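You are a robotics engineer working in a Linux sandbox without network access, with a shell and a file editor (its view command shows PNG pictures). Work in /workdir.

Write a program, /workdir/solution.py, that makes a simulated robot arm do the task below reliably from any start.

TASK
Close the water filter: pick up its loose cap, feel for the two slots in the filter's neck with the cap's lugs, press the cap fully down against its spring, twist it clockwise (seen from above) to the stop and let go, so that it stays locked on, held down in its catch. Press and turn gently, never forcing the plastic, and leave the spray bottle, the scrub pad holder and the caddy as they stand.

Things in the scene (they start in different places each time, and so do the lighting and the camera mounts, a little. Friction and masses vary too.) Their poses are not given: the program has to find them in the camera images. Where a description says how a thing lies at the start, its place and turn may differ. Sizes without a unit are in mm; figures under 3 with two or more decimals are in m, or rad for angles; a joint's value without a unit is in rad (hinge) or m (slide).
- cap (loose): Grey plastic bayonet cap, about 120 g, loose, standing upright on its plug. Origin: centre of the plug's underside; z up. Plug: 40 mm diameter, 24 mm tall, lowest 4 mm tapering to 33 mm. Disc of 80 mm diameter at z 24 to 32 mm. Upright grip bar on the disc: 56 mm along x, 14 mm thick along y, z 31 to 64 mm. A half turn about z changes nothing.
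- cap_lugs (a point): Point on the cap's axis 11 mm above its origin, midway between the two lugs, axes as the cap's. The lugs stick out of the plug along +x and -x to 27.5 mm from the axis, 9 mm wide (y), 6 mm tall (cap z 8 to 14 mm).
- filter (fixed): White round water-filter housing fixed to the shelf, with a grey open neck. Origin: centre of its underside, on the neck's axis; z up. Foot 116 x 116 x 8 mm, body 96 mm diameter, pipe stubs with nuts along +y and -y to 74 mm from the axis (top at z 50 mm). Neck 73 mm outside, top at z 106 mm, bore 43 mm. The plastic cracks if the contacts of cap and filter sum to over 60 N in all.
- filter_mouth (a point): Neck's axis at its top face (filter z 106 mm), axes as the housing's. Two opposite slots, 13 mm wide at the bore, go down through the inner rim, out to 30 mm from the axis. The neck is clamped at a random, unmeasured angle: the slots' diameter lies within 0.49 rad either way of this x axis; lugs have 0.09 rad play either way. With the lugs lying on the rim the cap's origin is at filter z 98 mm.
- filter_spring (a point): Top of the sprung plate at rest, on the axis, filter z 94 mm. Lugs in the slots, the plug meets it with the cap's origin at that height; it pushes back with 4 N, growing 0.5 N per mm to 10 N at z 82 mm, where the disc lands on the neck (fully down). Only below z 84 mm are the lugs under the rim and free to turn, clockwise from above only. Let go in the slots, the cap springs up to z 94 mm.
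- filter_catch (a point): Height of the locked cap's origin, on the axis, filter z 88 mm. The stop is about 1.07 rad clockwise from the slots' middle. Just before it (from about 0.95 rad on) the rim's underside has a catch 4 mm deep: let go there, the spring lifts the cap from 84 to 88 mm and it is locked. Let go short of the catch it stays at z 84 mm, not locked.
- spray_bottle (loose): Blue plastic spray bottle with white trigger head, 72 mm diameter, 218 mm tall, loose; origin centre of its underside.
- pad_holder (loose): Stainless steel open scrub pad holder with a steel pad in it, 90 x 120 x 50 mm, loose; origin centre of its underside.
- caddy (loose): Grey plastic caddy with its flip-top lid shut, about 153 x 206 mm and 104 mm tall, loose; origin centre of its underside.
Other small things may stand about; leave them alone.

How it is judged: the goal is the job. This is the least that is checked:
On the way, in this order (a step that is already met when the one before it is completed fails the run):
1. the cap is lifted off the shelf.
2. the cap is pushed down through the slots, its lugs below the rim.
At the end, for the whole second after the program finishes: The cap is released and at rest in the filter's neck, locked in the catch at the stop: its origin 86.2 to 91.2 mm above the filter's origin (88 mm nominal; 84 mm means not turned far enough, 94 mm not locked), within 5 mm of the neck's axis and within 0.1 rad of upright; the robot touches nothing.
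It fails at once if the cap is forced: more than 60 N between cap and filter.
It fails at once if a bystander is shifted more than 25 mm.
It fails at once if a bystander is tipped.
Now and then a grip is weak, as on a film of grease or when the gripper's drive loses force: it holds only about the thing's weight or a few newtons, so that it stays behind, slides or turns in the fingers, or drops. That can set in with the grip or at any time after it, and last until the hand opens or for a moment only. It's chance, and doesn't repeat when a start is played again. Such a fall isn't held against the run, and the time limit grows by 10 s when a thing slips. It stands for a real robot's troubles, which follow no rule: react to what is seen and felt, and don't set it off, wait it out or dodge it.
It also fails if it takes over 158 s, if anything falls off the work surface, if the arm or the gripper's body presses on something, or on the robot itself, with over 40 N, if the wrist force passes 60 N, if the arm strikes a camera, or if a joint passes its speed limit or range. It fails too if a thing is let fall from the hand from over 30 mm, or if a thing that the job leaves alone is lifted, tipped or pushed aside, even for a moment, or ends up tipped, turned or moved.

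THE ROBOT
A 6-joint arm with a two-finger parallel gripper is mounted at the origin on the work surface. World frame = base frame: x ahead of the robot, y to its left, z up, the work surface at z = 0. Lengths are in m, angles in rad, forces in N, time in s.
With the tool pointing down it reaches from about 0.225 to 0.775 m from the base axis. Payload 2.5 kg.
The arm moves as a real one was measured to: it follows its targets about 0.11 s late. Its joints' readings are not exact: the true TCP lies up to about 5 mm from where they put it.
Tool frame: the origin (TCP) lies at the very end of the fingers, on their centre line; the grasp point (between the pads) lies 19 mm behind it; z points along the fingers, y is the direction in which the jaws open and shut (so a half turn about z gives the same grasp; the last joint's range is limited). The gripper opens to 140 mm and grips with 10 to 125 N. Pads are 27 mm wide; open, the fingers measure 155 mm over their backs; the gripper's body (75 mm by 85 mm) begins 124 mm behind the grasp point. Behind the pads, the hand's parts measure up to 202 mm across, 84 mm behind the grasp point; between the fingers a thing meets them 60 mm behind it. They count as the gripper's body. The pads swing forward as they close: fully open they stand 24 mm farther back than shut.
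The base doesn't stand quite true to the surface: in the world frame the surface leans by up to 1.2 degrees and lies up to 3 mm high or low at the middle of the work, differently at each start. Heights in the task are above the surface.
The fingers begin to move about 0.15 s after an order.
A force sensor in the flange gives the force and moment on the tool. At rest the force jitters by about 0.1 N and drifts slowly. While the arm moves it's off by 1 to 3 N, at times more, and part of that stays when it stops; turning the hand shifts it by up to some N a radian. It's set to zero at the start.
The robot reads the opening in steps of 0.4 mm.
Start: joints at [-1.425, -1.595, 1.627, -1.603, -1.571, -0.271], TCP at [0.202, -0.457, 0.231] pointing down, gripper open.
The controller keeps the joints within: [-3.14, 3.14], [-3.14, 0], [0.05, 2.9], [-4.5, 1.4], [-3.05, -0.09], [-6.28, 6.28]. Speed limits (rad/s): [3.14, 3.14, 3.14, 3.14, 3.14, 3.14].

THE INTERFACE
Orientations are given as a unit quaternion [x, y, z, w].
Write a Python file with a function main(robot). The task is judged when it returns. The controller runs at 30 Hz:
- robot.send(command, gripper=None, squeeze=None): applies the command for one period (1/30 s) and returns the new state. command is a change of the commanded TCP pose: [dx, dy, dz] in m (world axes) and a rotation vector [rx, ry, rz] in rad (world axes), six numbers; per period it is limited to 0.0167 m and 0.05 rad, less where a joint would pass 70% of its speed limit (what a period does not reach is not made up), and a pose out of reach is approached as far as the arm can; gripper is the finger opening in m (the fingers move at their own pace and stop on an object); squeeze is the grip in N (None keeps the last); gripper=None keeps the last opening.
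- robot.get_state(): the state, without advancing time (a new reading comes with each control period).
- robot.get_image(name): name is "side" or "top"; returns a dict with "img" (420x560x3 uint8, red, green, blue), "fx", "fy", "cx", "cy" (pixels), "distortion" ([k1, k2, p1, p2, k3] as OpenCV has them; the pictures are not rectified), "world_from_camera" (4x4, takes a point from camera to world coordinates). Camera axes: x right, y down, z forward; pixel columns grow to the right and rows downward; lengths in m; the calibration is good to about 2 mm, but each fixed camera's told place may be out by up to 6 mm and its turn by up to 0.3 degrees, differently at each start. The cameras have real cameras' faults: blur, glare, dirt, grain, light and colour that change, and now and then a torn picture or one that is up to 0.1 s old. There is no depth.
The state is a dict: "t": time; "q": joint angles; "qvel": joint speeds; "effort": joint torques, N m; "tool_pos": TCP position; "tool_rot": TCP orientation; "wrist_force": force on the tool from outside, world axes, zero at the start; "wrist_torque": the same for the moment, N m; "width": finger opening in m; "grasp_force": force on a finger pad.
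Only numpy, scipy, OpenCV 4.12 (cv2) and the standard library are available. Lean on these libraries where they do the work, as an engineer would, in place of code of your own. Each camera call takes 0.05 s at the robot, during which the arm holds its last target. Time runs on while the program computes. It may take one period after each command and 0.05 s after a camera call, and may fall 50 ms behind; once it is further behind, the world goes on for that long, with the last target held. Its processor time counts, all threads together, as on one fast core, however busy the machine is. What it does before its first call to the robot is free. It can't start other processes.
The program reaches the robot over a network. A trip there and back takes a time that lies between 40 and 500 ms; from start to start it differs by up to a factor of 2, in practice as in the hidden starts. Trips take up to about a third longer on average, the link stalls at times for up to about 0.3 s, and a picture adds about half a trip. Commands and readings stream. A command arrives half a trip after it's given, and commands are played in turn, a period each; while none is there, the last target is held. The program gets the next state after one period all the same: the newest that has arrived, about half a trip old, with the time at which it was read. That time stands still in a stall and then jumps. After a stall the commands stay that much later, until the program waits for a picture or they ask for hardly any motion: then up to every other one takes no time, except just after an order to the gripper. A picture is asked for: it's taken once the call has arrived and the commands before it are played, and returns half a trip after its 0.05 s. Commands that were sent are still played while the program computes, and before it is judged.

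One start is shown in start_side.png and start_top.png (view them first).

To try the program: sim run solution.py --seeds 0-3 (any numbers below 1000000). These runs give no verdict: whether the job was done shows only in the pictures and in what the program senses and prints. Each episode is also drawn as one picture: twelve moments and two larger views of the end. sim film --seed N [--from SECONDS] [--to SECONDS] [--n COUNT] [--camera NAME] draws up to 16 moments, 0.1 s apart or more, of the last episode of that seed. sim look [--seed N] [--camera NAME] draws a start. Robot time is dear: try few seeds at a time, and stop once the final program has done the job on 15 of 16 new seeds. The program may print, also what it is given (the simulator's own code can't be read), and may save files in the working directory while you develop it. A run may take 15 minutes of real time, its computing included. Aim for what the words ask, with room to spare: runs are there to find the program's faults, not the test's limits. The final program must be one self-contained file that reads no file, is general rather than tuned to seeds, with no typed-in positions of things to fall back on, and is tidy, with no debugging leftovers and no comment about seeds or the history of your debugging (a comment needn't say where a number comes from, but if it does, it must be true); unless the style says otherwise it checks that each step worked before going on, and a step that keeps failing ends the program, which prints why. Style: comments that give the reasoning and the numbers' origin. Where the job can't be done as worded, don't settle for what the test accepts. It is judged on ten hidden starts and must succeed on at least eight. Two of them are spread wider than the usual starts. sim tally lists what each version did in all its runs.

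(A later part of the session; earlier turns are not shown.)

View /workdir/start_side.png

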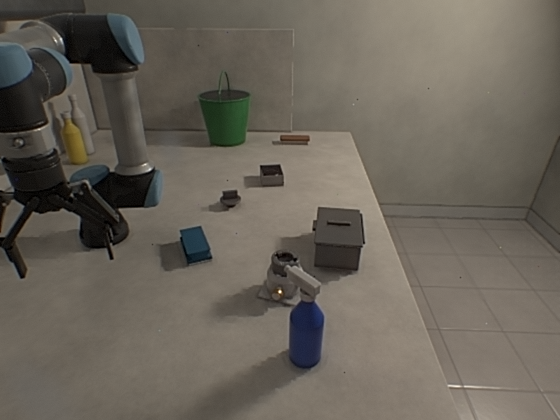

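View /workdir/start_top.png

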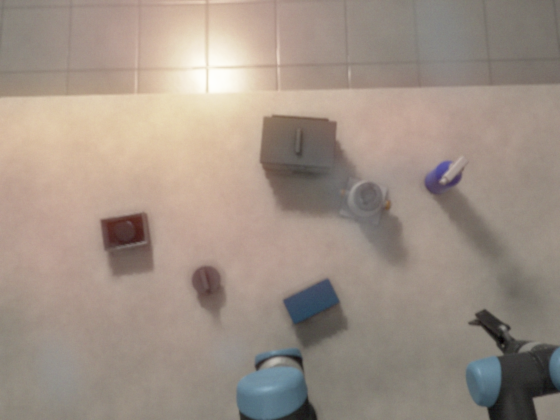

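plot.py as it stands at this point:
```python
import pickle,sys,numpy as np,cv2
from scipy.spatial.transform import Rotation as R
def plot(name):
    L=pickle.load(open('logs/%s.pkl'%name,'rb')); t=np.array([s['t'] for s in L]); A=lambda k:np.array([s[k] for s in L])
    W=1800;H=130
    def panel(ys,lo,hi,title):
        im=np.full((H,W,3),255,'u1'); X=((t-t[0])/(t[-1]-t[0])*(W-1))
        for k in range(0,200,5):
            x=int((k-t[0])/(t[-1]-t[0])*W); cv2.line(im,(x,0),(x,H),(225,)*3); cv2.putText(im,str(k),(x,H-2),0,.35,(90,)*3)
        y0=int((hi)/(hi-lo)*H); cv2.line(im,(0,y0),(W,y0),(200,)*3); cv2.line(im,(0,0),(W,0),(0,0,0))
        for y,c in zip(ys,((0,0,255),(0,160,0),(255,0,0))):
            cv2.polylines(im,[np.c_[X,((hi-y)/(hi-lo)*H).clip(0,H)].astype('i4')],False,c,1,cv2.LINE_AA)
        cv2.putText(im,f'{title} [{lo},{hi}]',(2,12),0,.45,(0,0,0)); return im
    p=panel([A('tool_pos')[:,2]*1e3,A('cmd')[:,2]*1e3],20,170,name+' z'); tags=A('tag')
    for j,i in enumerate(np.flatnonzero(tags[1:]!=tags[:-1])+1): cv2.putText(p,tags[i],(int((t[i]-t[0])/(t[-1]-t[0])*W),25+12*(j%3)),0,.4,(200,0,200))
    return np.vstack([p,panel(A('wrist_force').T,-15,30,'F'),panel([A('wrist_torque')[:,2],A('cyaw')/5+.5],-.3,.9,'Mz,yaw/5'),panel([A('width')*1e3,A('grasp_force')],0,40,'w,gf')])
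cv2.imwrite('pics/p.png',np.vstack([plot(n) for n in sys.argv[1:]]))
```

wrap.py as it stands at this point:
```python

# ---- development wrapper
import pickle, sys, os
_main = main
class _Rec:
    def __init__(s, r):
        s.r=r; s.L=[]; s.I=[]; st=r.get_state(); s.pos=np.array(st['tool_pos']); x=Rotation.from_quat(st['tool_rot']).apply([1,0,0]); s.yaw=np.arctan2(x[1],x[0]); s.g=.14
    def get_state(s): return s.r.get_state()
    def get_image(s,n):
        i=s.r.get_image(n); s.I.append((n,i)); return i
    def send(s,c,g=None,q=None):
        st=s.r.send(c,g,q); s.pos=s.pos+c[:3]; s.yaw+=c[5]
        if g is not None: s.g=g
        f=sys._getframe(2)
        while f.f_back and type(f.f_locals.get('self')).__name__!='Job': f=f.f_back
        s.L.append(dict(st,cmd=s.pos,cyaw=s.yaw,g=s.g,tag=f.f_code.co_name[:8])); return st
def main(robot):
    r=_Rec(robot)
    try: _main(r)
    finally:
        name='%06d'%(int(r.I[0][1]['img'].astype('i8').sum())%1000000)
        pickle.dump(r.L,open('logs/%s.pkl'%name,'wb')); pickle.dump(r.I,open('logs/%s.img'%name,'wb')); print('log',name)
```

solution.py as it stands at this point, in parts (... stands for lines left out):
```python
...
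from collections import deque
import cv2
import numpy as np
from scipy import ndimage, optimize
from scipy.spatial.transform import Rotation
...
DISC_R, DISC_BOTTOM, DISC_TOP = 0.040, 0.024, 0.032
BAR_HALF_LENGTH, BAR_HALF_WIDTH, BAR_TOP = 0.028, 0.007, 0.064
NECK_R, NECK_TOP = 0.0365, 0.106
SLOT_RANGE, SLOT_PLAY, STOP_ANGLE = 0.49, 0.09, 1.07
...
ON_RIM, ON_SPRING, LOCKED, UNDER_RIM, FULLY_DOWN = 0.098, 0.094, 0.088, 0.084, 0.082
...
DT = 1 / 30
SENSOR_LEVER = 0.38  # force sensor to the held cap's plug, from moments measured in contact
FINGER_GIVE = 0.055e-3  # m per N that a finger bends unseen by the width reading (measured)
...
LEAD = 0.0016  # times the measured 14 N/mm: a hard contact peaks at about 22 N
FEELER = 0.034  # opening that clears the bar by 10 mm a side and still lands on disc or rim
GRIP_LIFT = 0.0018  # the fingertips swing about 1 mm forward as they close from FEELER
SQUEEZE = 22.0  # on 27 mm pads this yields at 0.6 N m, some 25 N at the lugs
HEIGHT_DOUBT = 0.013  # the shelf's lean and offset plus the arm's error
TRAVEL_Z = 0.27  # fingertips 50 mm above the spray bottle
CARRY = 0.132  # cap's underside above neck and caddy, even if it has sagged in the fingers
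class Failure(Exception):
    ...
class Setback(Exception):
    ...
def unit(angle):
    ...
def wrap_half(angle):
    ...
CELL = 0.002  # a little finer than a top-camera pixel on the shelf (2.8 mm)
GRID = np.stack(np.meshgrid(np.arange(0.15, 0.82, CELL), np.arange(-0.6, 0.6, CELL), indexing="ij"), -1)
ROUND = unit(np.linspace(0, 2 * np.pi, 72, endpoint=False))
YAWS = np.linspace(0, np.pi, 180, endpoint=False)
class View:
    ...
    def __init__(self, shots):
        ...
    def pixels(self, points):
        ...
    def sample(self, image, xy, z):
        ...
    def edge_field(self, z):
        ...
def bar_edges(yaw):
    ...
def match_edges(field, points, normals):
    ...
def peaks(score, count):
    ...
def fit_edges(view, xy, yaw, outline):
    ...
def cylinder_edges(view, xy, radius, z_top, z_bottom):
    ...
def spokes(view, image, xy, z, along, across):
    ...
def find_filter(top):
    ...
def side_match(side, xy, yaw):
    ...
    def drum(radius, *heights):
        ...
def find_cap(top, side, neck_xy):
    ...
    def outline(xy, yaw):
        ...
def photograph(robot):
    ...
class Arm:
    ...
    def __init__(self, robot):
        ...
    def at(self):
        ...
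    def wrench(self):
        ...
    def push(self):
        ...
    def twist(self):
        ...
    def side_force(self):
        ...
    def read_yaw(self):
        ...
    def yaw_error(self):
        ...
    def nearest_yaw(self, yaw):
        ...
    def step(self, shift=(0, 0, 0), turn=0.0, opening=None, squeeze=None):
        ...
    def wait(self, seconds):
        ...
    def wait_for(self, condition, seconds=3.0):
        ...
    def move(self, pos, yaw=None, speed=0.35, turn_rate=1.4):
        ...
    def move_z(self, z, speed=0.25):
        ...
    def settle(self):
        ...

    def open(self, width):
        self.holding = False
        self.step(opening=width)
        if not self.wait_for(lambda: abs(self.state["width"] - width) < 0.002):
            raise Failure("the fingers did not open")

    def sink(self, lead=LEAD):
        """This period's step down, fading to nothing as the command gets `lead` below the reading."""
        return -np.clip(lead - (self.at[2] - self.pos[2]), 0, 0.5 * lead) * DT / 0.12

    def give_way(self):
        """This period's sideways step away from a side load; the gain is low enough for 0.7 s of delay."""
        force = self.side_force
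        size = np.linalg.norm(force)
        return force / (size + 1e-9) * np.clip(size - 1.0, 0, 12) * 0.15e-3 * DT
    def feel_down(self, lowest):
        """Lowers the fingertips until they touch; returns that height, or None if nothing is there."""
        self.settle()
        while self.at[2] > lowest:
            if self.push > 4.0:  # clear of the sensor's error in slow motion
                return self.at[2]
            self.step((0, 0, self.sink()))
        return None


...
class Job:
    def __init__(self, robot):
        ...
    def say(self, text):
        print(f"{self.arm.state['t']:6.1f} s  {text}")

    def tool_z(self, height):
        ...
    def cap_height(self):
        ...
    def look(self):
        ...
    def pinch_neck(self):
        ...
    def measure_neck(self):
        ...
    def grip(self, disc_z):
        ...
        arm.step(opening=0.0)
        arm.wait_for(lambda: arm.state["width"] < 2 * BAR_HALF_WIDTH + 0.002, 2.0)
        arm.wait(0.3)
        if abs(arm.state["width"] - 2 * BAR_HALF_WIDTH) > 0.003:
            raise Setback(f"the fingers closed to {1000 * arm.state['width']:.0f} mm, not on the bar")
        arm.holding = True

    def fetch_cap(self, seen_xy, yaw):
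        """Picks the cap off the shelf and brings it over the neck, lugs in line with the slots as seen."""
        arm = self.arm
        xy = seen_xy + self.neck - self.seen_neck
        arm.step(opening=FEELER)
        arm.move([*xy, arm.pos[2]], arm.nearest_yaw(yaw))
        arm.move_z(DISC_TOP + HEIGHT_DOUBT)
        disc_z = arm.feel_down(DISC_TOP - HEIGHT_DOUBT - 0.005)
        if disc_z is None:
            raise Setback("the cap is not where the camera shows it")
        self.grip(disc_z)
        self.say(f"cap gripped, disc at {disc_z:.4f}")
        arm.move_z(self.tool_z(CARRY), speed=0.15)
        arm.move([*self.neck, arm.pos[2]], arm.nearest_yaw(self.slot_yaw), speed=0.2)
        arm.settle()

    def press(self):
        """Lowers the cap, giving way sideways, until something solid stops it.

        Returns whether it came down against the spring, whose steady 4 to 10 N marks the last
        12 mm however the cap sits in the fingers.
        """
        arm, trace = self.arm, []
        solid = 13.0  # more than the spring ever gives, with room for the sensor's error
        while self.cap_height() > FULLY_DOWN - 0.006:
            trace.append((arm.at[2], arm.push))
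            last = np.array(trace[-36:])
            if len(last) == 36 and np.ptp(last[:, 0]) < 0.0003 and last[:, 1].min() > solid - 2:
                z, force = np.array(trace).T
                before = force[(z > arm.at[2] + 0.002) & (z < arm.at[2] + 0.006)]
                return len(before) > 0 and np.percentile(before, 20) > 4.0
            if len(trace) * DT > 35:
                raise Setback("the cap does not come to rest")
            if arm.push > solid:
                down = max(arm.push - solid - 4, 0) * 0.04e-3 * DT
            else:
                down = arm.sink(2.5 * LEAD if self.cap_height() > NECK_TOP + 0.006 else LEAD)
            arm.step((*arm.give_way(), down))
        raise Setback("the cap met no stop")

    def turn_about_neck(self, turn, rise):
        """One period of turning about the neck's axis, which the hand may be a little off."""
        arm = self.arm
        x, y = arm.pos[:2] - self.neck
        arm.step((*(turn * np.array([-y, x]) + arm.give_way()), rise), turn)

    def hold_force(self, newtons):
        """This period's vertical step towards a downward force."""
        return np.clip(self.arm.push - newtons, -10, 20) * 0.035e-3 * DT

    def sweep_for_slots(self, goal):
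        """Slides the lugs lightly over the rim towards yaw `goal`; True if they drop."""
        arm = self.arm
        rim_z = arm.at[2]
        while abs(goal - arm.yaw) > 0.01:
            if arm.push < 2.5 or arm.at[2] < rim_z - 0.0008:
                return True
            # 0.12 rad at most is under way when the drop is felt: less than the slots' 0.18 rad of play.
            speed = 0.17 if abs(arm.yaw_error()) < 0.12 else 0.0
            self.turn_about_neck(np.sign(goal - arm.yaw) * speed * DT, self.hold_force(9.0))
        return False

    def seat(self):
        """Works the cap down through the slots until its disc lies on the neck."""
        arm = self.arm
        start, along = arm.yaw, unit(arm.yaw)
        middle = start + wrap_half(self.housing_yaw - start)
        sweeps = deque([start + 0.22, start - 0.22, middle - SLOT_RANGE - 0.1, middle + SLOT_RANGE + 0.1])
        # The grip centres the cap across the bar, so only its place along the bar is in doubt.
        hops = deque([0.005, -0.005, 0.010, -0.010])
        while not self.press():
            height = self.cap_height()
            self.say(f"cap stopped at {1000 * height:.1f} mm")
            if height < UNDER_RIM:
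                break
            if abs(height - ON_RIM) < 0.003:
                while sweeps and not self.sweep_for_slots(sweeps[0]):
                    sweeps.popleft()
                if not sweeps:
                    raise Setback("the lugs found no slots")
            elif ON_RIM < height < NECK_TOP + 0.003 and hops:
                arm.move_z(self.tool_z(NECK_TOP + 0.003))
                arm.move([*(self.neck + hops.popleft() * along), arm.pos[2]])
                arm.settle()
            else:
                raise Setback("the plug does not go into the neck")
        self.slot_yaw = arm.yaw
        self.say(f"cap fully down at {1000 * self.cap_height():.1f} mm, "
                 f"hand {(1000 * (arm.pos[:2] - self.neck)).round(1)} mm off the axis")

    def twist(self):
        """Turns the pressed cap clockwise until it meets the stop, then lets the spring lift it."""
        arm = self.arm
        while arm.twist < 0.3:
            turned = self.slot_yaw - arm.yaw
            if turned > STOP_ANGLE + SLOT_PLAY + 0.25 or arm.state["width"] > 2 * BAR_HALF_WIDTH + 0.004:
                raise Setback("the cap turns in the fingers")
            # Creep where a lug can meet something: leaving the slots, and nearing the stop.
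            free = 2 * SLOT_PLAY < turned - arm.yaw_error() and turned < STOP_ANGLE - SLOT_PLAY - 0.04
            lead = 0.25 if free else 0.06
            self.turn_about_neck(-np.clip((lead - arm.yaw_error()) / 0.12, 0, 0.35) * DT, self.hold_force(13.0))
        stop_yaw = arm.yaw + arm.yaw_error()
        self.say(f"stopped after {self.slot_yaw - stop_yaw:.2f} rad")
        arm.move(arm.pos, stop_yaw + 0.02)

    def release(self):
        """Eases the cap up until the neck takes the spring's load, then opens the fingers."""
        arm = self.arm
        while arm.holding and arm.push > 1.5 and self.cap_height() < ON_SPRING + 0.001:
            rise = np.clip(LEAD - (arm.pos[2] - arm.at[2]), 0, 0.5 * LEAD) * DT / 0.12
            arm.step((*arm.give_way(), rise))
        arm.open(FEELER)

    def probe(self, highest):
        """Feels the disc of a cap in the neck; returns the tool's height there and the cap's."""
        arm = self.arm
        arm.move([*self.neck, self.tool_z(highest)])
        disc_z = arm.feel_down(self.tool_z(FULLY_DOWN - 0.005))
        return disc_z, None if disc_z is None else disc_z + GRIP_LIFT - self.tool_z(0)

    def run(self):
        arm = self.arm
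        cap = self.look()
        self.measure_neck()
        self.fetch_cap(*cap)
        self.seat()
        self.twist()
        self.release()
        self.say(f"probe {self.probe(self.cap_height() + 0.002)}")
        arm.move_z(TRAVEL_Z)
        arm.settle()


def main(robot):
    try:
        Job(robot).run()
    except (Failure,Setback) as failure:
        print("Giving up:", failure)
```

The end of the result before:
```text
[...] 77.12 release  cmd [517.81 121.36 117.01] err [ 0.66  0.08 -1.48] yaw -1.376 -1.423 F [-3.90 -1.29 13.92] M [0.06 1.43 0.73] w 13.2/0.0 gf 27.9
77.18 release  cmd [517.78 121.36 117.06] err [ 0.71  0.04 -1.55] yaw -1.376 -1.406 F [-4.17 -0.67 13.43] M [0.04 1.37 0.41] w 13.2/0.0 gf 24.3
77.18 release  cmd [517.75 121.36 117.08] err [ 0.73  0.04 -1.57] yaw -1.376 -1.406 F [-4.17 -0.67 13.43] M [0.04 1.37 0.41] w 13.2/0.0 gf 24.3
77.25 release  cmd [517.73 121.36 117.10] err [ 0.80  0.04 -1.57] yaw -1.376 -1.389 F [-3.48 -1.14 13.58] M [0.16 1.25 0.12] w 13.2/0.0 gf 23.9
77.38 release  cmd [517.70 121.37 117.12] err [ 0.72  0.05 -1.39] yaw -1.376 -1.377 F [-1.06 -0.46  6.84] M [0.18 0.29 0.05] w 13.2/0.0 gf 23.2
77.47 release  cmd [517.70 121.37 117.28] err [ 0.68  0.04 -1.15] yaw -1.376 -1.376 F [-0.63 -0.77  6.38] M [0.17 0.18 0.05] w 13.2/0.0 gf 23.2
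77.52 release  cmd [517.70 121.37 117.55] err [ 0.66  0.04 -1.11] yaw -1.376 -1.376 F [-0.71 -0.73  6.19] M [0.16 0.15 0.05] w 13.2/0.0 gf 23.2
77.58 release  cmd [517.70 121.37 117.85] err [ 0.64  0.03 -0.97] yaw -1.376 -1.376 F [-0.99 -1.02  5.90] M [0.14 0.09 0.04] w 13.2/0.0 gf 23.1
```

```bash
cd /workdir; python3 - <<'E'
s=open('part_b.py').read()
i=s.index("    def fetch_cap(")
s=s[:i]+'''    def fetch_cap(self, seen_xy, yaw):
        """Picks the cap off the shelf and brings it over the neck, lugs in line with the slots as seen."""
        arm = self.arm
        xy = seen_xy + self.neck - self.seen_neck
        arm.step(opening=FEELER)
        arm.move([*xy, arm.pos[2]], arm.nearest_yaw(yaw))
        arm.move_z(DISC_TOP + HEIGHT_DOUBT)
        disc_z = arm.feel_down(DISC_TOP - HEIGHT_DOUBT - 0.005)
        if disc_z is None:
            raise Setback("the cap is not where the camera shows it")
        self.grip(disc_z)
        self.say(f"cap gripped, disc at {disc_z:.4f}")
        arm.move_z(self.tool_z(CARRY), speed=0.15)
        arm.move([*self.neck, arm.pos[2]], arm.nearest_yaw(self.slot_yaw), speed=0.2)
        arm.settle()

    def press(self):
        """Lowers the cap, giving way sideways, until something solid stops it.

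        Returns whether it came down against the spring, whose steady 4 to 10 N marks the last
        12 mm however the cap sits in the fingers.
        """
        arm, trace = self.arm, []
        solid = 13.0  # more than the spring ever gives, with room for the sensor's error
        while self.cap_height() > FULLY_DOWN - 0.006:
            trace.append((arm.at[2], arm.push))
            last = np.array(trace[-30:])
            if len(last) == 30 and np.ptp(last[:, 0]) < 0.0003 and last[:, 1].min() > solid - 2:
                z, force = np.array(trace).T
                before = force[(z > arm.at[2] + 0.004) & (z < arm.at[2] + 0.009)]
                return len(before) > 0 and np.percentile(before, 20) > 3.0
            if len(trace) * DT > 35:
                raise Setback("the cap does not come to rest")
            if arm.push > solid:
                rise = max(arm.hold_force(solid + 3), 0)
            else:
                rise = arm.creep(-1, 2.5 * LEAD if self.cap_height() > NECK_TOP + 0.006 else LEAD)
            arm.step((*arm.give_way(), rise))
        raise Setback("the cap met no stop")

    def turn_about_neck(self, turn, force):
        """One period of pressing and turning about the neck's axis, which the hand may be a little off."""
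        arm = self.arm
        x, y = arm.pos[:2] - self.neck
        arm.step((*(turn * np.array([-y, x]) + arm.give_way()), arm.hold_force(force)), turn)

    def sweep_for_slots(self, goal):
        """Slides the lugs lightly over the rim towards yaw `goal`; True if they drop."""
        arm = self.arm
        rim_z = arm.at[2]
        while abs(goal - arm.yaw) > 0.01:
            if arm.push < 2.5 or arm.at[2] < rim_z - 0.001:
                return True
            if abs(arm.twist) > 0.4:
                arm.move(arm.pos, arm.yaw + arm.yaw_error())
                return True
            # At most 0.1 rad is under way when the drop is felt: well within the slots' 0.18 rad of play.
            speed = 0.17 if abs(arm.yaw_error()) < 0.1 else 0.0
            self.turn_about_neck(np.sign(goal - arm.yaw) * speed * DT, 9.0)
        return False

    def seat(self):
        """Works the cap down through the slots until its disc lies on the neck."""
        arm = self.arm
        start, along, from_above = arm.yaw, unit(arm.yaw), self.cap_height() > LOCKED
        middle = start + wrap_half(self.housing_yaw - start)
        # First close to where the camera saw the slots, then over their whole range.
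        sweeps = deque([start + 0.22, start - 0.22, middle - SLOT_RANGE - 0.1, middle + SLOT_RANGE + 0.1])
        # The grip centres the cap across the bar, so only its place along the bar is in doubt.
        hops = deque([0.006, -0.006, 0.012, -0.012])
        for _ in range(10):
            on_spring = self.press()
            height = self.cap_height()
            self.say(f"cap pressed to {1000 * height:.1f} mm, "
                     f"hand {(1000 * (arm.pos[:2] - self.neck)).round(1)} mm off the axis")
            if height < UNDER_RIM:
                if from_above:
                    self.slot_yaw = arm.yaw
                return
            if on_spring or not ON_SPRING + 0.001 < height < NECK_TOP + 0.003:
                raise Setback("the cap has shifted in the fingers")
            if height < ON_RIM + 0.003:
                while sweeps and not self.sweep_for_slots(sweeps[0]):
                    sweeps.popleft()
                if not sweeps:
                    raise Setback("the lugs found no slots")
            elif hops:
                arm.move_z(self.tool_z(NECK_TOP + 0.005))
                arm.move([*(self.neck + hops.popleft() * along), arm.pos[2]])
                arm.settle()
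            else:
                break
        raise Setback("the plug does not go into the neck")

    def twist(self):
        """Turns the pressed cap clockwise until it meets the stop."""
        arm, friction = self.arm, []
        limit = 0.35  # N m, until the friction has been felt; that takes about 0.1
        while arm.twist < limit:
            turned = self.slot_yaw - arm.yaw
            if turned > STOP_ANGLE + SLOT_PLAY + 0.2 or arm.state["width"] > 2 * BAR_HALF_WIDTH + 0.003:
                raise Setback("the cap turns in the fingers")
            # Against a stop the hand builds up 15 N m/rad (measured), so it creeps wherever a lug
            # can meet one: leaving the slots and nearing the end. The lead then adds 0.4 N m at most.
            free = 2 * SLOT_PLAY < turned - arm.yaw_error() and turned < STOP_ANGLE - SLOT_PLAY - 0.04
            if free:
                friction.append(arm.twist)
            elif len(friction) > 15:
                limit = np.median(friction) + 0.17
            lead = 0.25 if free else 0.028
            self.turn_about_neck(-np.clip((lead - arm.yaw_error()) / 0.12, 0, 0.35) * DT, 12.0)
        # Back to where the lugs just touched the stop, so that they rise freely.
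        arm.move(arm.pos, arm.yaw + arm.yaw_error() + 0.02)
        self.say(f"stop met after {self.slot_yaw - arm.yaw:.2f} rad")

    def release(self, most, lead):
        """Eases the cap up by `most`, or until the hand no longer bears the spring, and opens."""
        arm = self.arm
        top = arm.at[2] + most
        while arm.holding and arm.push > 1.5 and arm.pos[2] < top:
            arm.step((*arm.give_way(), arm.creep(1, lead)))
        arm.open(FEELER)

    def probe(self):
        """Feels for the disc of a cap in the neck. Returns the tool's height there, or None."""
        arm = self.arm
        arm.move([*self.neck, arm.pos[2] + 0.002])
        return arm.feel_down(self.tool_z(FULLY_DOWN - 0.005))

    def recover(self):
        """Frees the hand after a setback. Returns the probed disc if the cap is in the neck."""
        arm = self.arm
        was_holding, arm.holding = arm.holding, False
        arm.wait(0.9)
        if np.linalg.norm(arm.pos[:2] - self.neck) > 0.02:
            arm.open(FEELER)
            return None
        if was_holding:
            # A bar that has lagged behind the turning hand holds the 27 mm pads apart: turn back to it.
            lag = np.arcsin(np.clip((arm.state["width"] - 2 * BAR_HALF_WIDTH) / 0.027, 0, 0.6))
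            arm.move(arm.pos, arm.yaw + lag, turn_rate=0.4)
        self.release(ON_SPRING - FULLY_DOWN, 0.7 * LEAD)
        return self.probe()

    def look_again(self):
        arm = self.arm
        arm.move_z(TRAVEL_Z)
        arm.move([*arm.home[:2], TRAVEL_Z], arm.nearest_yaw(arm.yaw))
        return self.look()

    def run(self):
        arm = self.arm
        cap = self.look()
        self.measure_neck()
        disc_z = None  # where the disc was felt, while the cap stands in the neck
        for attempt in range(4):
            try:
                if disc_z is not None:
                    self.grip(disc_z)
                else:
                    self.fetch_cap(*(self.look_again() if attempt else cap))
                self.seat()
                self.twist()
                # The catch is 6 mm up; the spring does the last of it, so the hand never pulls on the lugs.
                self.release(0.004, LEAD)
                disc_z = self.probe()
            except Setback as setback:
                self.say(f"setback: {setback}")
                disc_z = self.recover()
            if disc_z is not None:
                height = disc_z + GRIP_LIFT - self.tool_z(0)
                self.say(f"released cap felt at {1000 * height:.1f} mm")
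                if UNDER_RIM + LOCKED < 2 * height < LOCKED + ON_SPRING:
                    arm.move_z(self.tool_z(CARRY + 0.02))
                    arm.settle()
                    self.say("locked")
                    return
        raise Failure("the cap is not locked after four attempts")


def main(robot):
    try:
        Job(robot).run()
    except Failure as failure:
        print("Giving up:", failure)
'''
s=s.replace('''    def sink(self, lead=LEAD):
        """This period's step down, fading to nothing as the command gets `lead` below the reading."""
        return -np.clip(lead - (self.at[2] - self.pos[2]), 0, 0.5 * lead) * DT / 0.12
''','''    def creep(self, direction, lead=LEAD):
        """This period's step up (1) or down (-1), fading out as the command gets `lead` ahead of the reading."""
        ahead = direction * (self.pos[2] - self.at[2])
        return direction * np.clip(lead - ahead, 0, 0.5 * lead) * DT / 0.12

    def hold_force(self, newtons):
        """This period's vertical step towards a downward force; the gain is low enough for 0.7 s of delay."""
        return np.clip(self.push - newtons, -10, 20) * 0.035e-3 * DT
''').replace("self.sink()","self.creep(-1)")
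s=s.replace("        while arm.holding and arm.push > 1.5 and","        arm.holding = False\n        while arm.push > 1.5 and")
open('part_b.py','w').write(s)
E
cat > mk.sh <<'E'
cat part_a.py part_b.py > solution.py; cat solution.py wrap.py > dev.py
E
cat > stats.py <<'E'
import pickle,sys,numpy as np,itertools
for n in sys.argv[1:]:
    L=pickle.load(open('logs/%s.pkl'%n,'rb')); out=[]
    for tag,g in itertools.groupby(L,lambda s:s['tag']):
        g=list(g); F=np.array([s['wrist_force'] for s in g]); M=np.array([s['wrist_torque'] for s in g])
        e=''
        if tag=='turn_abo':
            s=g[len(g)//2]; e=' r=%.2f k=%.1f fr=%.2f'%(np.hypot(*s['cmd'][:2]),(s['wrist_force'][2]+1)/(s['tool_pos']-s['cmd'])[2]/1e3,s['wrist_torque'][2])
        out.append('%s %.0fs F%.0f M%.2f%s'%(tag[:5],len(g)/30,np.linalg.norm(F,axis=1).max(),M[:,2].max(),e))
    print(n,' | '.join(out))
E
sh mk.sh; sim run dev.py --seeds 14-17 | tee out.txt; python3 stats.py $(awk '/ log /{print $2}' out.txt)
```

```text
seed 14: ran (82.53 s, 0.76 s of it while the program computed)
  peaks (forces smoothed over 0.04 s; joint_speed as a share of its limit): {'wrist_N': 19.81, 'joint_speed': 0.44}
  printed:
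       0.0 s  best match for the cap at [ 0.648 -0.238], score 2.34
      26.4 s  neck felt at [0.6379 0.2235], [ 6.6 -1.3] mm from where it was seen; top at 0.1073
      36.0 s  cap gripped, disc at 0.0372
      62.7 s  cap pressed to 82.1 mm, hand [0.1 0.4] mm off the axis
      74.9 s  stop met after 1.08 rad
      79.3 s  released cap felt at 88.2 mm
      80.7 s  locked
    log 810485
seed 15: ran (88.93 s, 0.77 s of it while the program computed)
  peaks (forces smoothed over 0.04 s; joint_speed as a share of its limit): {'wrist_N': 21.43, 'joint_speed': 0.44}
  printed:
       0.0 s  best match for the cap at [0.493 0.148], score 2.93
      28.9 s  neck felt at [ 0.6192 -0.1814], [ 7.1 -4.6] mm from where it was seen; top at 0.1033
      40.4 s  cap gripped, disc at 0.0331
      67.1 s  cap pressed to 82.3 mm, hand [-1.5  0.3] mm off the axis
      80.1 s  stop met after 1.04 rad
      85.5 s  released cap felt at 87.9 mm
      87.0 s  locked
    log 490378
seed 16: ran (66.42 s, 0.74 s of it while the program computed)
  peaks (forces smoothed over 0.04 s; joint_speed as a share of its limit): {'wrist_N': 19.79, 'joint_speed': 0.52}
  printed:
       0.0 s  best match for the cap at [ 0.593 -0.182], score 2.68
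      22.2 s  neck felt at [0.5545 0.0138], [6.7 7.3] mm from where it was seen; top at 0.1109
      29.9 s  cap gripped, disc at 0.0384
      49.9 s  cap pressed to 81.8 mm, hand [-0.6  0. ] mm off the axis
      59.6 s  stop met after 1.04 rad
      63.5 s  released cap felt at 87.9 mm
      64.8 s  locked
    log 886568
seed 17: ran (81.55 s, 0.72 s of it while the program computed)
  peaks (forces smoothed over 0.04 s; joint_speed as a share of its limit): {'wrist_N': 21.25, 'joint_speed': 0.44}
  printed:
       0.0 s  best match for the cap at [0.454 0.08 ], score 3.18
      24.9 s  neck felt at [ 0.6497 -0.2129], [12.3 -5.2] mm from where it was seen; top at 0.1067
      35.0 s  cap gripped, disc at 0.0353
      61.3 s  cap pressed to 82.0 mm, hand [ 1.4 -0.2] mm off the axis
      74.0 s  stop met after 1.11 rad
      78.4 s  released cap felt at 87.8 mm
      79.8 s  locked
    log 582826
seed 14 drawn, picture: /workdir/pics/film_27_14.png
seed 15 drawn, picture: /workdir/pics/film_27_15.png
seed 16 drawn, picture: /workdir/pics/film_27_16.png
seed 17 drawn, picture: /workdir/pics/film_27_17.png
4 run
810485 measu 12s F15 M0.03 | pinch 4s F20 M0.08 | measu 2s F20 M0.09 | pinch 4s F19 M0.08 | measu 1s F19 M0.08 | fetch 8s F5 M0.03 | grip 2s F13 M0.01 | fetch 6s F3 M0.03 | press 21s F15 M0.03 | turn_ 12s F15 M0.22 r=0.68 k=8.8 fr=0.06 | twist 0s F14 M0.27 | relea 2s F14 M0.41 | probe 2s F4 M0.01 | run 1s F5 M0.02
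490378 measu 14s F17 M0.12 | pinch 4s F7 M0.11 | measu 2s F7 M0.11 | pinch 4s F23 M0.20 | measu 1s F22 M0.20 | fetch 10s F6 M0.05 | grip 2s F21 M0.06 | fetch 5s F4 M0.07 | press 21s F17 M0.09 | turn_ 13s F17 M0.34 r=0.64 k=11.6 fr=0.16 | twist 0s F12 M0.49 | relea 2s F13 M0.67 | probe 3s F6 M0.12 | run 2s F7 M0.12
886568 measu 9s F20 M0.04 | pinch 3s F20 M0.03 | measu 2s F20 M0.06 | pinch 4s F8 M0.09 | measu 1s F5 M0.09 | fetch 6s F6 M0.11 | grip 2s F16 M0.03 | fetch 4s F3 M0.04 | press 16s F17 M0.04 | turn_ 10s F17 M0.23 r=0.55 k=12.7 fr=0.05 | twist 0s F10 M0.42 | relea 2s F10 M0.52 | probe 2s F5 M0.02 | run 1s F6 M0.02
582826 measu 11s F16 M0.13 | pinch 4s F20 M0.23 | measu 2s F20 M0.20 | pinch 3s F23 M0.16 | measu 1s F23 M0.16 | fetch 8s F5 M0.03 | grip 2s F22 M0.06 | fetch 5s F3 M0.02 | press 21s F15 M0.06 | turn_ 12s F15 M0.24 r=0.68 k=10.5 fr=0.05 | twist 0s F13 M0.46 | relea 2s F12 M0.58 | probe 2s F6 M0.01 | run 1s F7 M0.03
```

```bash
cd /workdir; python3 - <<'E'
s=open('part_b.py').read()
s=s.replace('''        ahead = direction''','''        # The arm is softer when stretched: 14 N/mm were measured at 0.5 m, 9 to 10 N/mm at 0.68 m.
        lead *= np.clip(np.hypot(*self.pos[:2]) / 0.52, 0.8, 1.4)
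        ahead = direction''')
open('part_b.py','w').write(s)
E
sh mk.sh; cat > inj1.py <<'E'
_f=Job.fetch_cap
def _fetch(self,xy,yaw):
    self.slot_yaw+=0.15; _f(self,xy+0.007*unit(yaw),yaw)
Job.fetch_cap=_fetch
E
cat > inj2.py <<'E'
_f=Job.fetch_cap
def _fetch(self,xy,yaw):
    self.slot_yaw-=0.45; _f(self,xy-0.004*unit(yaw),yaw)
Job.fetch_cap=_fetch
E
cat dev.py inj1.py > dev1.py; cat dev.py inj2.py > dev2.py; (sim run dev1.py --seeds 20; sim run dev2.py --seeds 6) | tee out.txt; N=$(awk '/ log /{print $2}' out.txt); python3 stats.py $N; python3 plot.py $N
```

View /workdir/pics/p.png

```text
seed 20: ran (113.01 s, 0.74 s of it while the program computed)
  peaks (forces smoothed over 0.04 s; joint_speed as a share of its limit): {'wrist_N': 21.58, 'joint_speed': 0.52}
  printed:
       0.0 s  best match for the cap at [ 0.451 -0.059], score 3.10
      29.2 s  neck felt at [0.4226 0.0909], [4. 8.] mm from where it was seen; top at 0.1057
      41.5 s  cap gripped, disc at 0.0337
      54.5 s  cap pressed to 105.4 mm, hand [-0.4  0. ] mm off the axis
      60.3 s  cap pressed to 105.8 mm, hand [5.7 0.7] mm off the axis
      71.6 s  cap pressed to 96.7 mm, hand [-6.4 -0.6] mm off the axis
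      73.6 s  cap pressed to 97.3 mm, hand [-6.5 -1.4] mm off the axis
      90.1 s  cap pressed to 81.9 mm, hand [-7.1 -0.5] mm off the axis
     104.1 s  stop met after 1.09 rad
     109.5 s  released cap felt at 88.1 mm
     111.1 s  locked
    log 404541
seed 20 drawn, picture: /workdir/pics/film_28_20.png
1 run
seed 6: ran (89.86 s, 0.77 s of it while the program computed)
  peaks (forces smoothed over 0.04 s; joint_speed as a share of its limit): {'wrist_N': 21.31, 'joint_speed': 0.44}
  printed:
       0.0 s  best match for the cap at [0.562 0.185], score 3.00
      24.7 s  neck felt at [ 0.5113 -0.0672], [4.6 6.4] mm from where it was seen; top at 0.1110
      33.1 s  cap gripped, disc at 0.0374
      50.0 s  cap pressed to 97.9 mm, hand [ 0.9 -1.8] mm off the axis
      69.1 s  cap pressed to 81.9 mm, hand [ 1.5 -1.2] mm off the axis
      81.8 s  stop met after 1.07 rad
      86.5 s  released cap felt at 88.1 mm
      88.1 s  locked
    log 849340
seed 6 drawn, picture: /workdir/pics/film_29_6.png
1 run
404541 measu 15s F23 M0.02 | pinch 4s F19 M0.07 | measu 2s F19 M0.07 | pinch 4s F19 M0.04 | measu 1s F19 M0.04 | fetch 10s F6 M0.03 | grip 2s F19 M0.01 | fetch 4s F5 M0.02 | press 9s F20 M-0.02 | seat 2s F20 M-0.03 | press 4s F19 M-0.04 | seat 2s F18 M-0.03 | press 10s F19 M-0.02 | turn_ 1s F18 M-0.15 r=0.43 k=19.6 fr=-0.15 | sweep 0s F20 M-0.03 | press 1s F23 M0.04 | turn_ 4s F19 M0.03 r=0.43 k=21.3 fr=-0.10 | press 13s F18 M-0.02 | turn_ 14s F18 M0.22 r=0.43 k=14.2 fr=0.01 | twist 0s F15 M0.33 | relea 3s F14 M0.54 | probe 3s F5 M0.01 | run 2s F7 M0.01
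849340 measu 10s F23 M0.04 | pinch 4s F19 M0.11 | measu 2s F19 M0.11 | pinch 4s F10 M0.01 | measu 1s F7 M0.01 | fetch 7s F5 M0.04 | grip 2s F18 M0.06 | fetch 4s F3 M0.03 | press 12s F16 M0.06 | turn_ 8s F15 M0.12 r=0.52 k=16.8 fr=0.07 | press 11s F19 M-0.01 | turn_ 12s F18 M0.22 r=0.52 k=12.2 fr=0.04 | twist 0s F11 M0.41 | relea 2s F11 M0.54 | probe 3s F5 M0.03 | run 2s F7 M0.03
```

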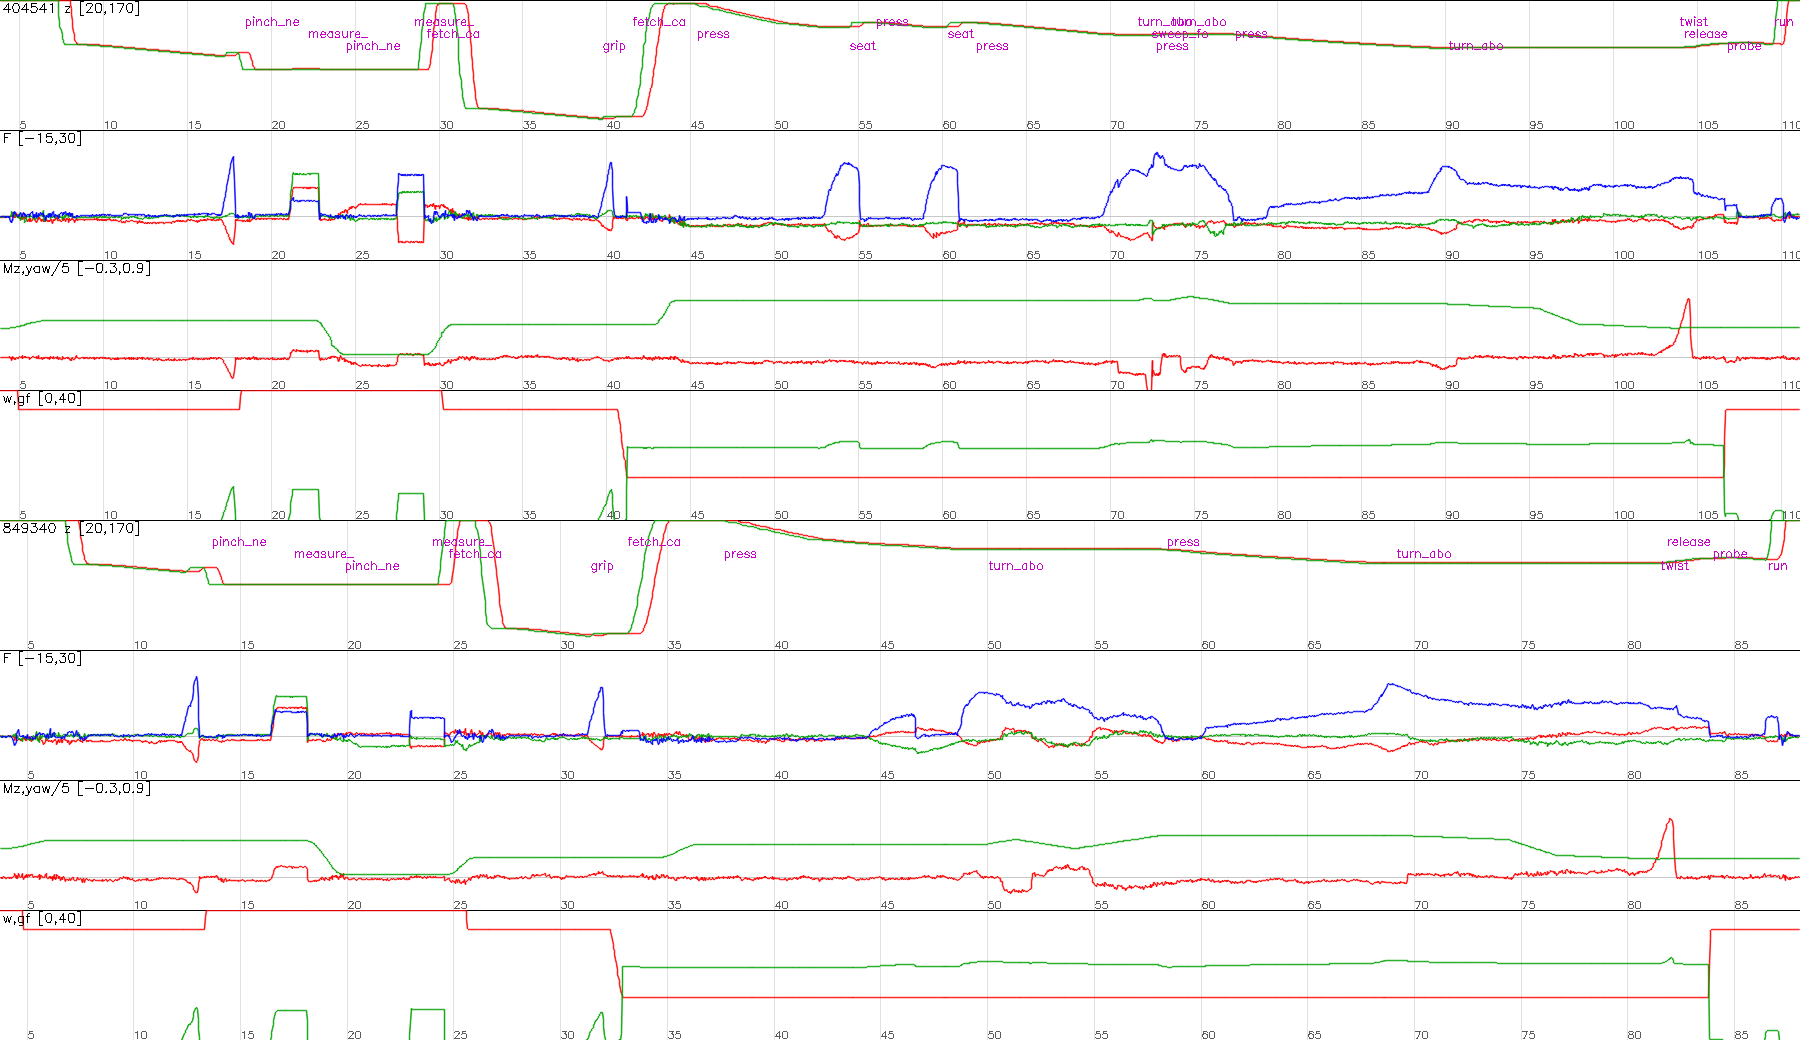

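```bash
cd /workdir; python3 - <<'E'
s=open('part_b.py').read()
a=s.index("    def sweep_for_slots"); b=s.index("    def seat")
s=s[:a]+'''    def sweep_for_slots(self, goals):
        """Slides the lugs lightly over the rim to each yaw in `goals` until they drop. Uses up the goals."""
        arm = self.arm
        rim_z = arm.at[2]
        while arm.push > 2.5 and arm.at[2] > rim_z - 0.001:
            if not goals:
                raise Setback("the lugs found no slots")
            direction = np.sign(goals[0] - arm.yaw)
            if -direction * arm.twist > 0.35:
                # One lug has dipped in and met its slot's wall: the slots' middle is just behind.
                goals.popleft()
                arm.move(arm.pos, arm.yaw + arm.yaw_error() - direction * SLOT_PLAY)
                arm.wait(0.8)
                return
            if abs(goals[0] - arm.yaw) < 0.01:
                goals.popleft()
            # At most 0.1 rad is under way when the drop is felt: well within the slots' 0.18 rad of play.
            speed = 0.17 if abs(arm.yaw_error()) < 0.1 else 0.0
            self.turn_about_neck(direction * speed * DT, 9.0)

'''+s[b:]
s=s.replace('''                while sweeps and not self.sweep_for_slots(sweeps[0]):
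                    sweeps.popleft()
                if not sweeps:
                    raise Setback("the lugs found no slots")
''','''                self.sweep_for_slots(sweeps)
''').replace("{self.arm.state['t']:6.1f}","{self.robot.get_state()['t']:6.1f}")
open('part_b.py','w').write(s)
E
sh mk.sh; sim run dev.py --seeds 100-107 | grep -v drawn | tee out.txt
```

```text
seed 100: ran (71.88 s, 0.79 s of it while the program computed)
  peaks (forces smoothed over 0.04 s; joint_speed as a share of its limit): {'wrist_N': 21.46, 'joint_speed': 0.44}
  printed:
       3.2 s  best match for the cap at [0.552 0.128], score 3.09
      23.0 s  neck felt at [ 0.5941 -0.2403], [ 5.9 10.3] mm from where it was seen; top at 0.1081
      32.9 s  cap gripped, disc at 0.0335
      53.6 s  cap pressed to 81.7 mm, hand [ 0.2 -0.1] mm off the axis
      64.7 s  stop met after 1.05 rad
      68.7 s  released cap felt at 87.9 mm
      70.1 s  locked
    log 553694
seed 101: ran (69.3 s, 0.81 s of it while the program computed)
  peaks (forces smoothed over 0.04 s; joint_speed as a share of its limit): {'wrist_N': 20.55, 'joint_speed': 0.44}
  printed:
       2.8 s  best match for the cap at [ 0.614 -0.168], score 2.76
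      24.7 s  neck felt at [0.5745 0.135 ], [3.2 4.2] mm from where it was seen; top at 0.1051
      33.1 s  cap gripped, disc at 0.0346
      51.9 s  cap pressed to 82.1 mm, hand [-0.4 -0. ] mm off the axis
      62.6 s  stop met after 1.09 rad
      66.4 s  released cap felt at 88.3 mm
      67.6 s  locked
    log 955528
seed 102: ran (74.88 s, 0.85 s of it while the program computed)
  peaks (forces smoothed over 0.04 s; joint_speed as a share of its limit): {'wrist_N': 21.93, 'joint_speed': 0.51}
  printed:
       3.0 s  best match for the cap at [0.456 0.063], score 2.66
      25.0 s  neck felt at [ 0.4871 -0.1338], [-1.3 -3.9] mm from where it was seen; top at 0.1045
      35.2 s  cap gripped, disc at 0.0324
      56.3 s  cap pressed to 81.9 mm, hand [-0.5  0.4] mm off the axis
      67.6 s  stop met after 1.09 rad
      71.8 s  released cap felt at 87.8 mm
      73.2 s  locked
    log 875474
seed 103: ran (93.41 s, 0.87 s of it while the program computed)
  peaks (forces smoothed over 0.04 s; joint_speed as a share of its limit): {'wrist_N': 22.54, 'joint_speed': 0.43}
  printed:
       3.7 s  best match for the cap at [ 0.423 -0.261], score 2.84
      29.2 s  neck felt at [0.4436 0.1496], [ 2.2 -8.3] mm from where it was seen; top at 0.1044
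      42.7 s  cap gripped, disc at 0.0295
      71.2 s  cap pressed to 81.8 mm, hand [-0.5  0. ] mm off the axis
      84.9 s  stop met after 1.06 rad
      90.2 s  released cap felt at 88.0 mm
      91.6 s  locked
    log 162393
seed 104: ran (79.89 s, 0.81 s of it while the program computed)
  peaks (forces smoothed over 0.04 s; joint_speed as a share of its limit): {'wrist_N': 20.9, 'joint_speed': 0.44}
  printed:
       3.9 s  best match for the cap at [0.425 0.17 ], score 3.12
      26.2 s  neck felt at [ 0.6411 -0.0445], [11.9 -0.4] mm from where it was seen; top at 0.1067
      36.5 s  cap gripped, disc at 0.0360
      58.4 s  cap pressed to 82.2 mm, hand [-0.6  0.3] mm off the axis
      71.7 s  stop met after 1.06 rad
      76.5 s  released cap felt at 88.0 mm
      78.1 s  locked
    log 285930
seed 105: ran (64.94 s, 0.76 s of it while the program computed)
  peaks (forces smoothed over 0.04 s; joint_speed as a share of its limit): {'wrist_N': 21.87, 'joint_speed': 0.44}
  printed:
       2.7 s  best match for the cap at [0.57  0.109], score 2.79
      21.6 s  neck felt at [ 0.5754 -0.144 ], [-2.7 -6.8] mm from where it was seen; top at 0.1109
      29.9 s  cap gripped, disc at 0.0368
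      49.1 s  cap pressed to 82.1 mm, hand [ 0.9 -0.4] mm off the axis
      58.3 s  stop met after 1.02 rad
      62.0 s  released cap felt at 88.3 mm
      63.3 s  locked
    log 868808
seed 106: ran (81.93 s, 0.82 s of it while the program computed)
  peaks (forces smoothed over 0.04 s; joint_speed as a share of its limit): {'wrist_N': 20.07, 'joint_speed': 0.44}
  printed:
       3.4 s  best match for the cap at [ 0.624 -0.208], score 2.35
      26.4 s  neck felt at [0.4879 0.098 ], [2.  4.7] mm from where it was seen; top at 0.1076
      36.6 s  cap gripped, disc at 0.0325
      61.1 s  cap pressed to 82.5 mm, hand [-0.4  0.1] mm off the axis
      73.7 s  stop met after 1.06 rad
      78.6 s  released cap felt at 87.9 mm
      80.2 s  locked
    log 632676
seed 107: ran (78.08 s, 0.82 s of it while the program computed)
  peaks (forces smoothed over 0.04 s; joint_speed as a share of its limit): {'wrist_N': 21.54, 'joint_speed': 0.5}
  printed:
       3.9 s  best match for the cap at [0.612 0.015], score 2.50
      24.3 s  neck felt at [ 0.5614 -0.2377], [ 3.5 10.9] mm from where it was seen; top at 0.1097
      34.6 s  cap gripped, disc at 0.0335
      57.9 s  cap pressed to 81.7 mm, hand [0.7 0.9] mm off the axis
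      70.0 s  stop met after 1.02 rad
      74.7 s  released cap felt at 87.8 mm
      76.2 s  locked
    log 657419
8 run
```

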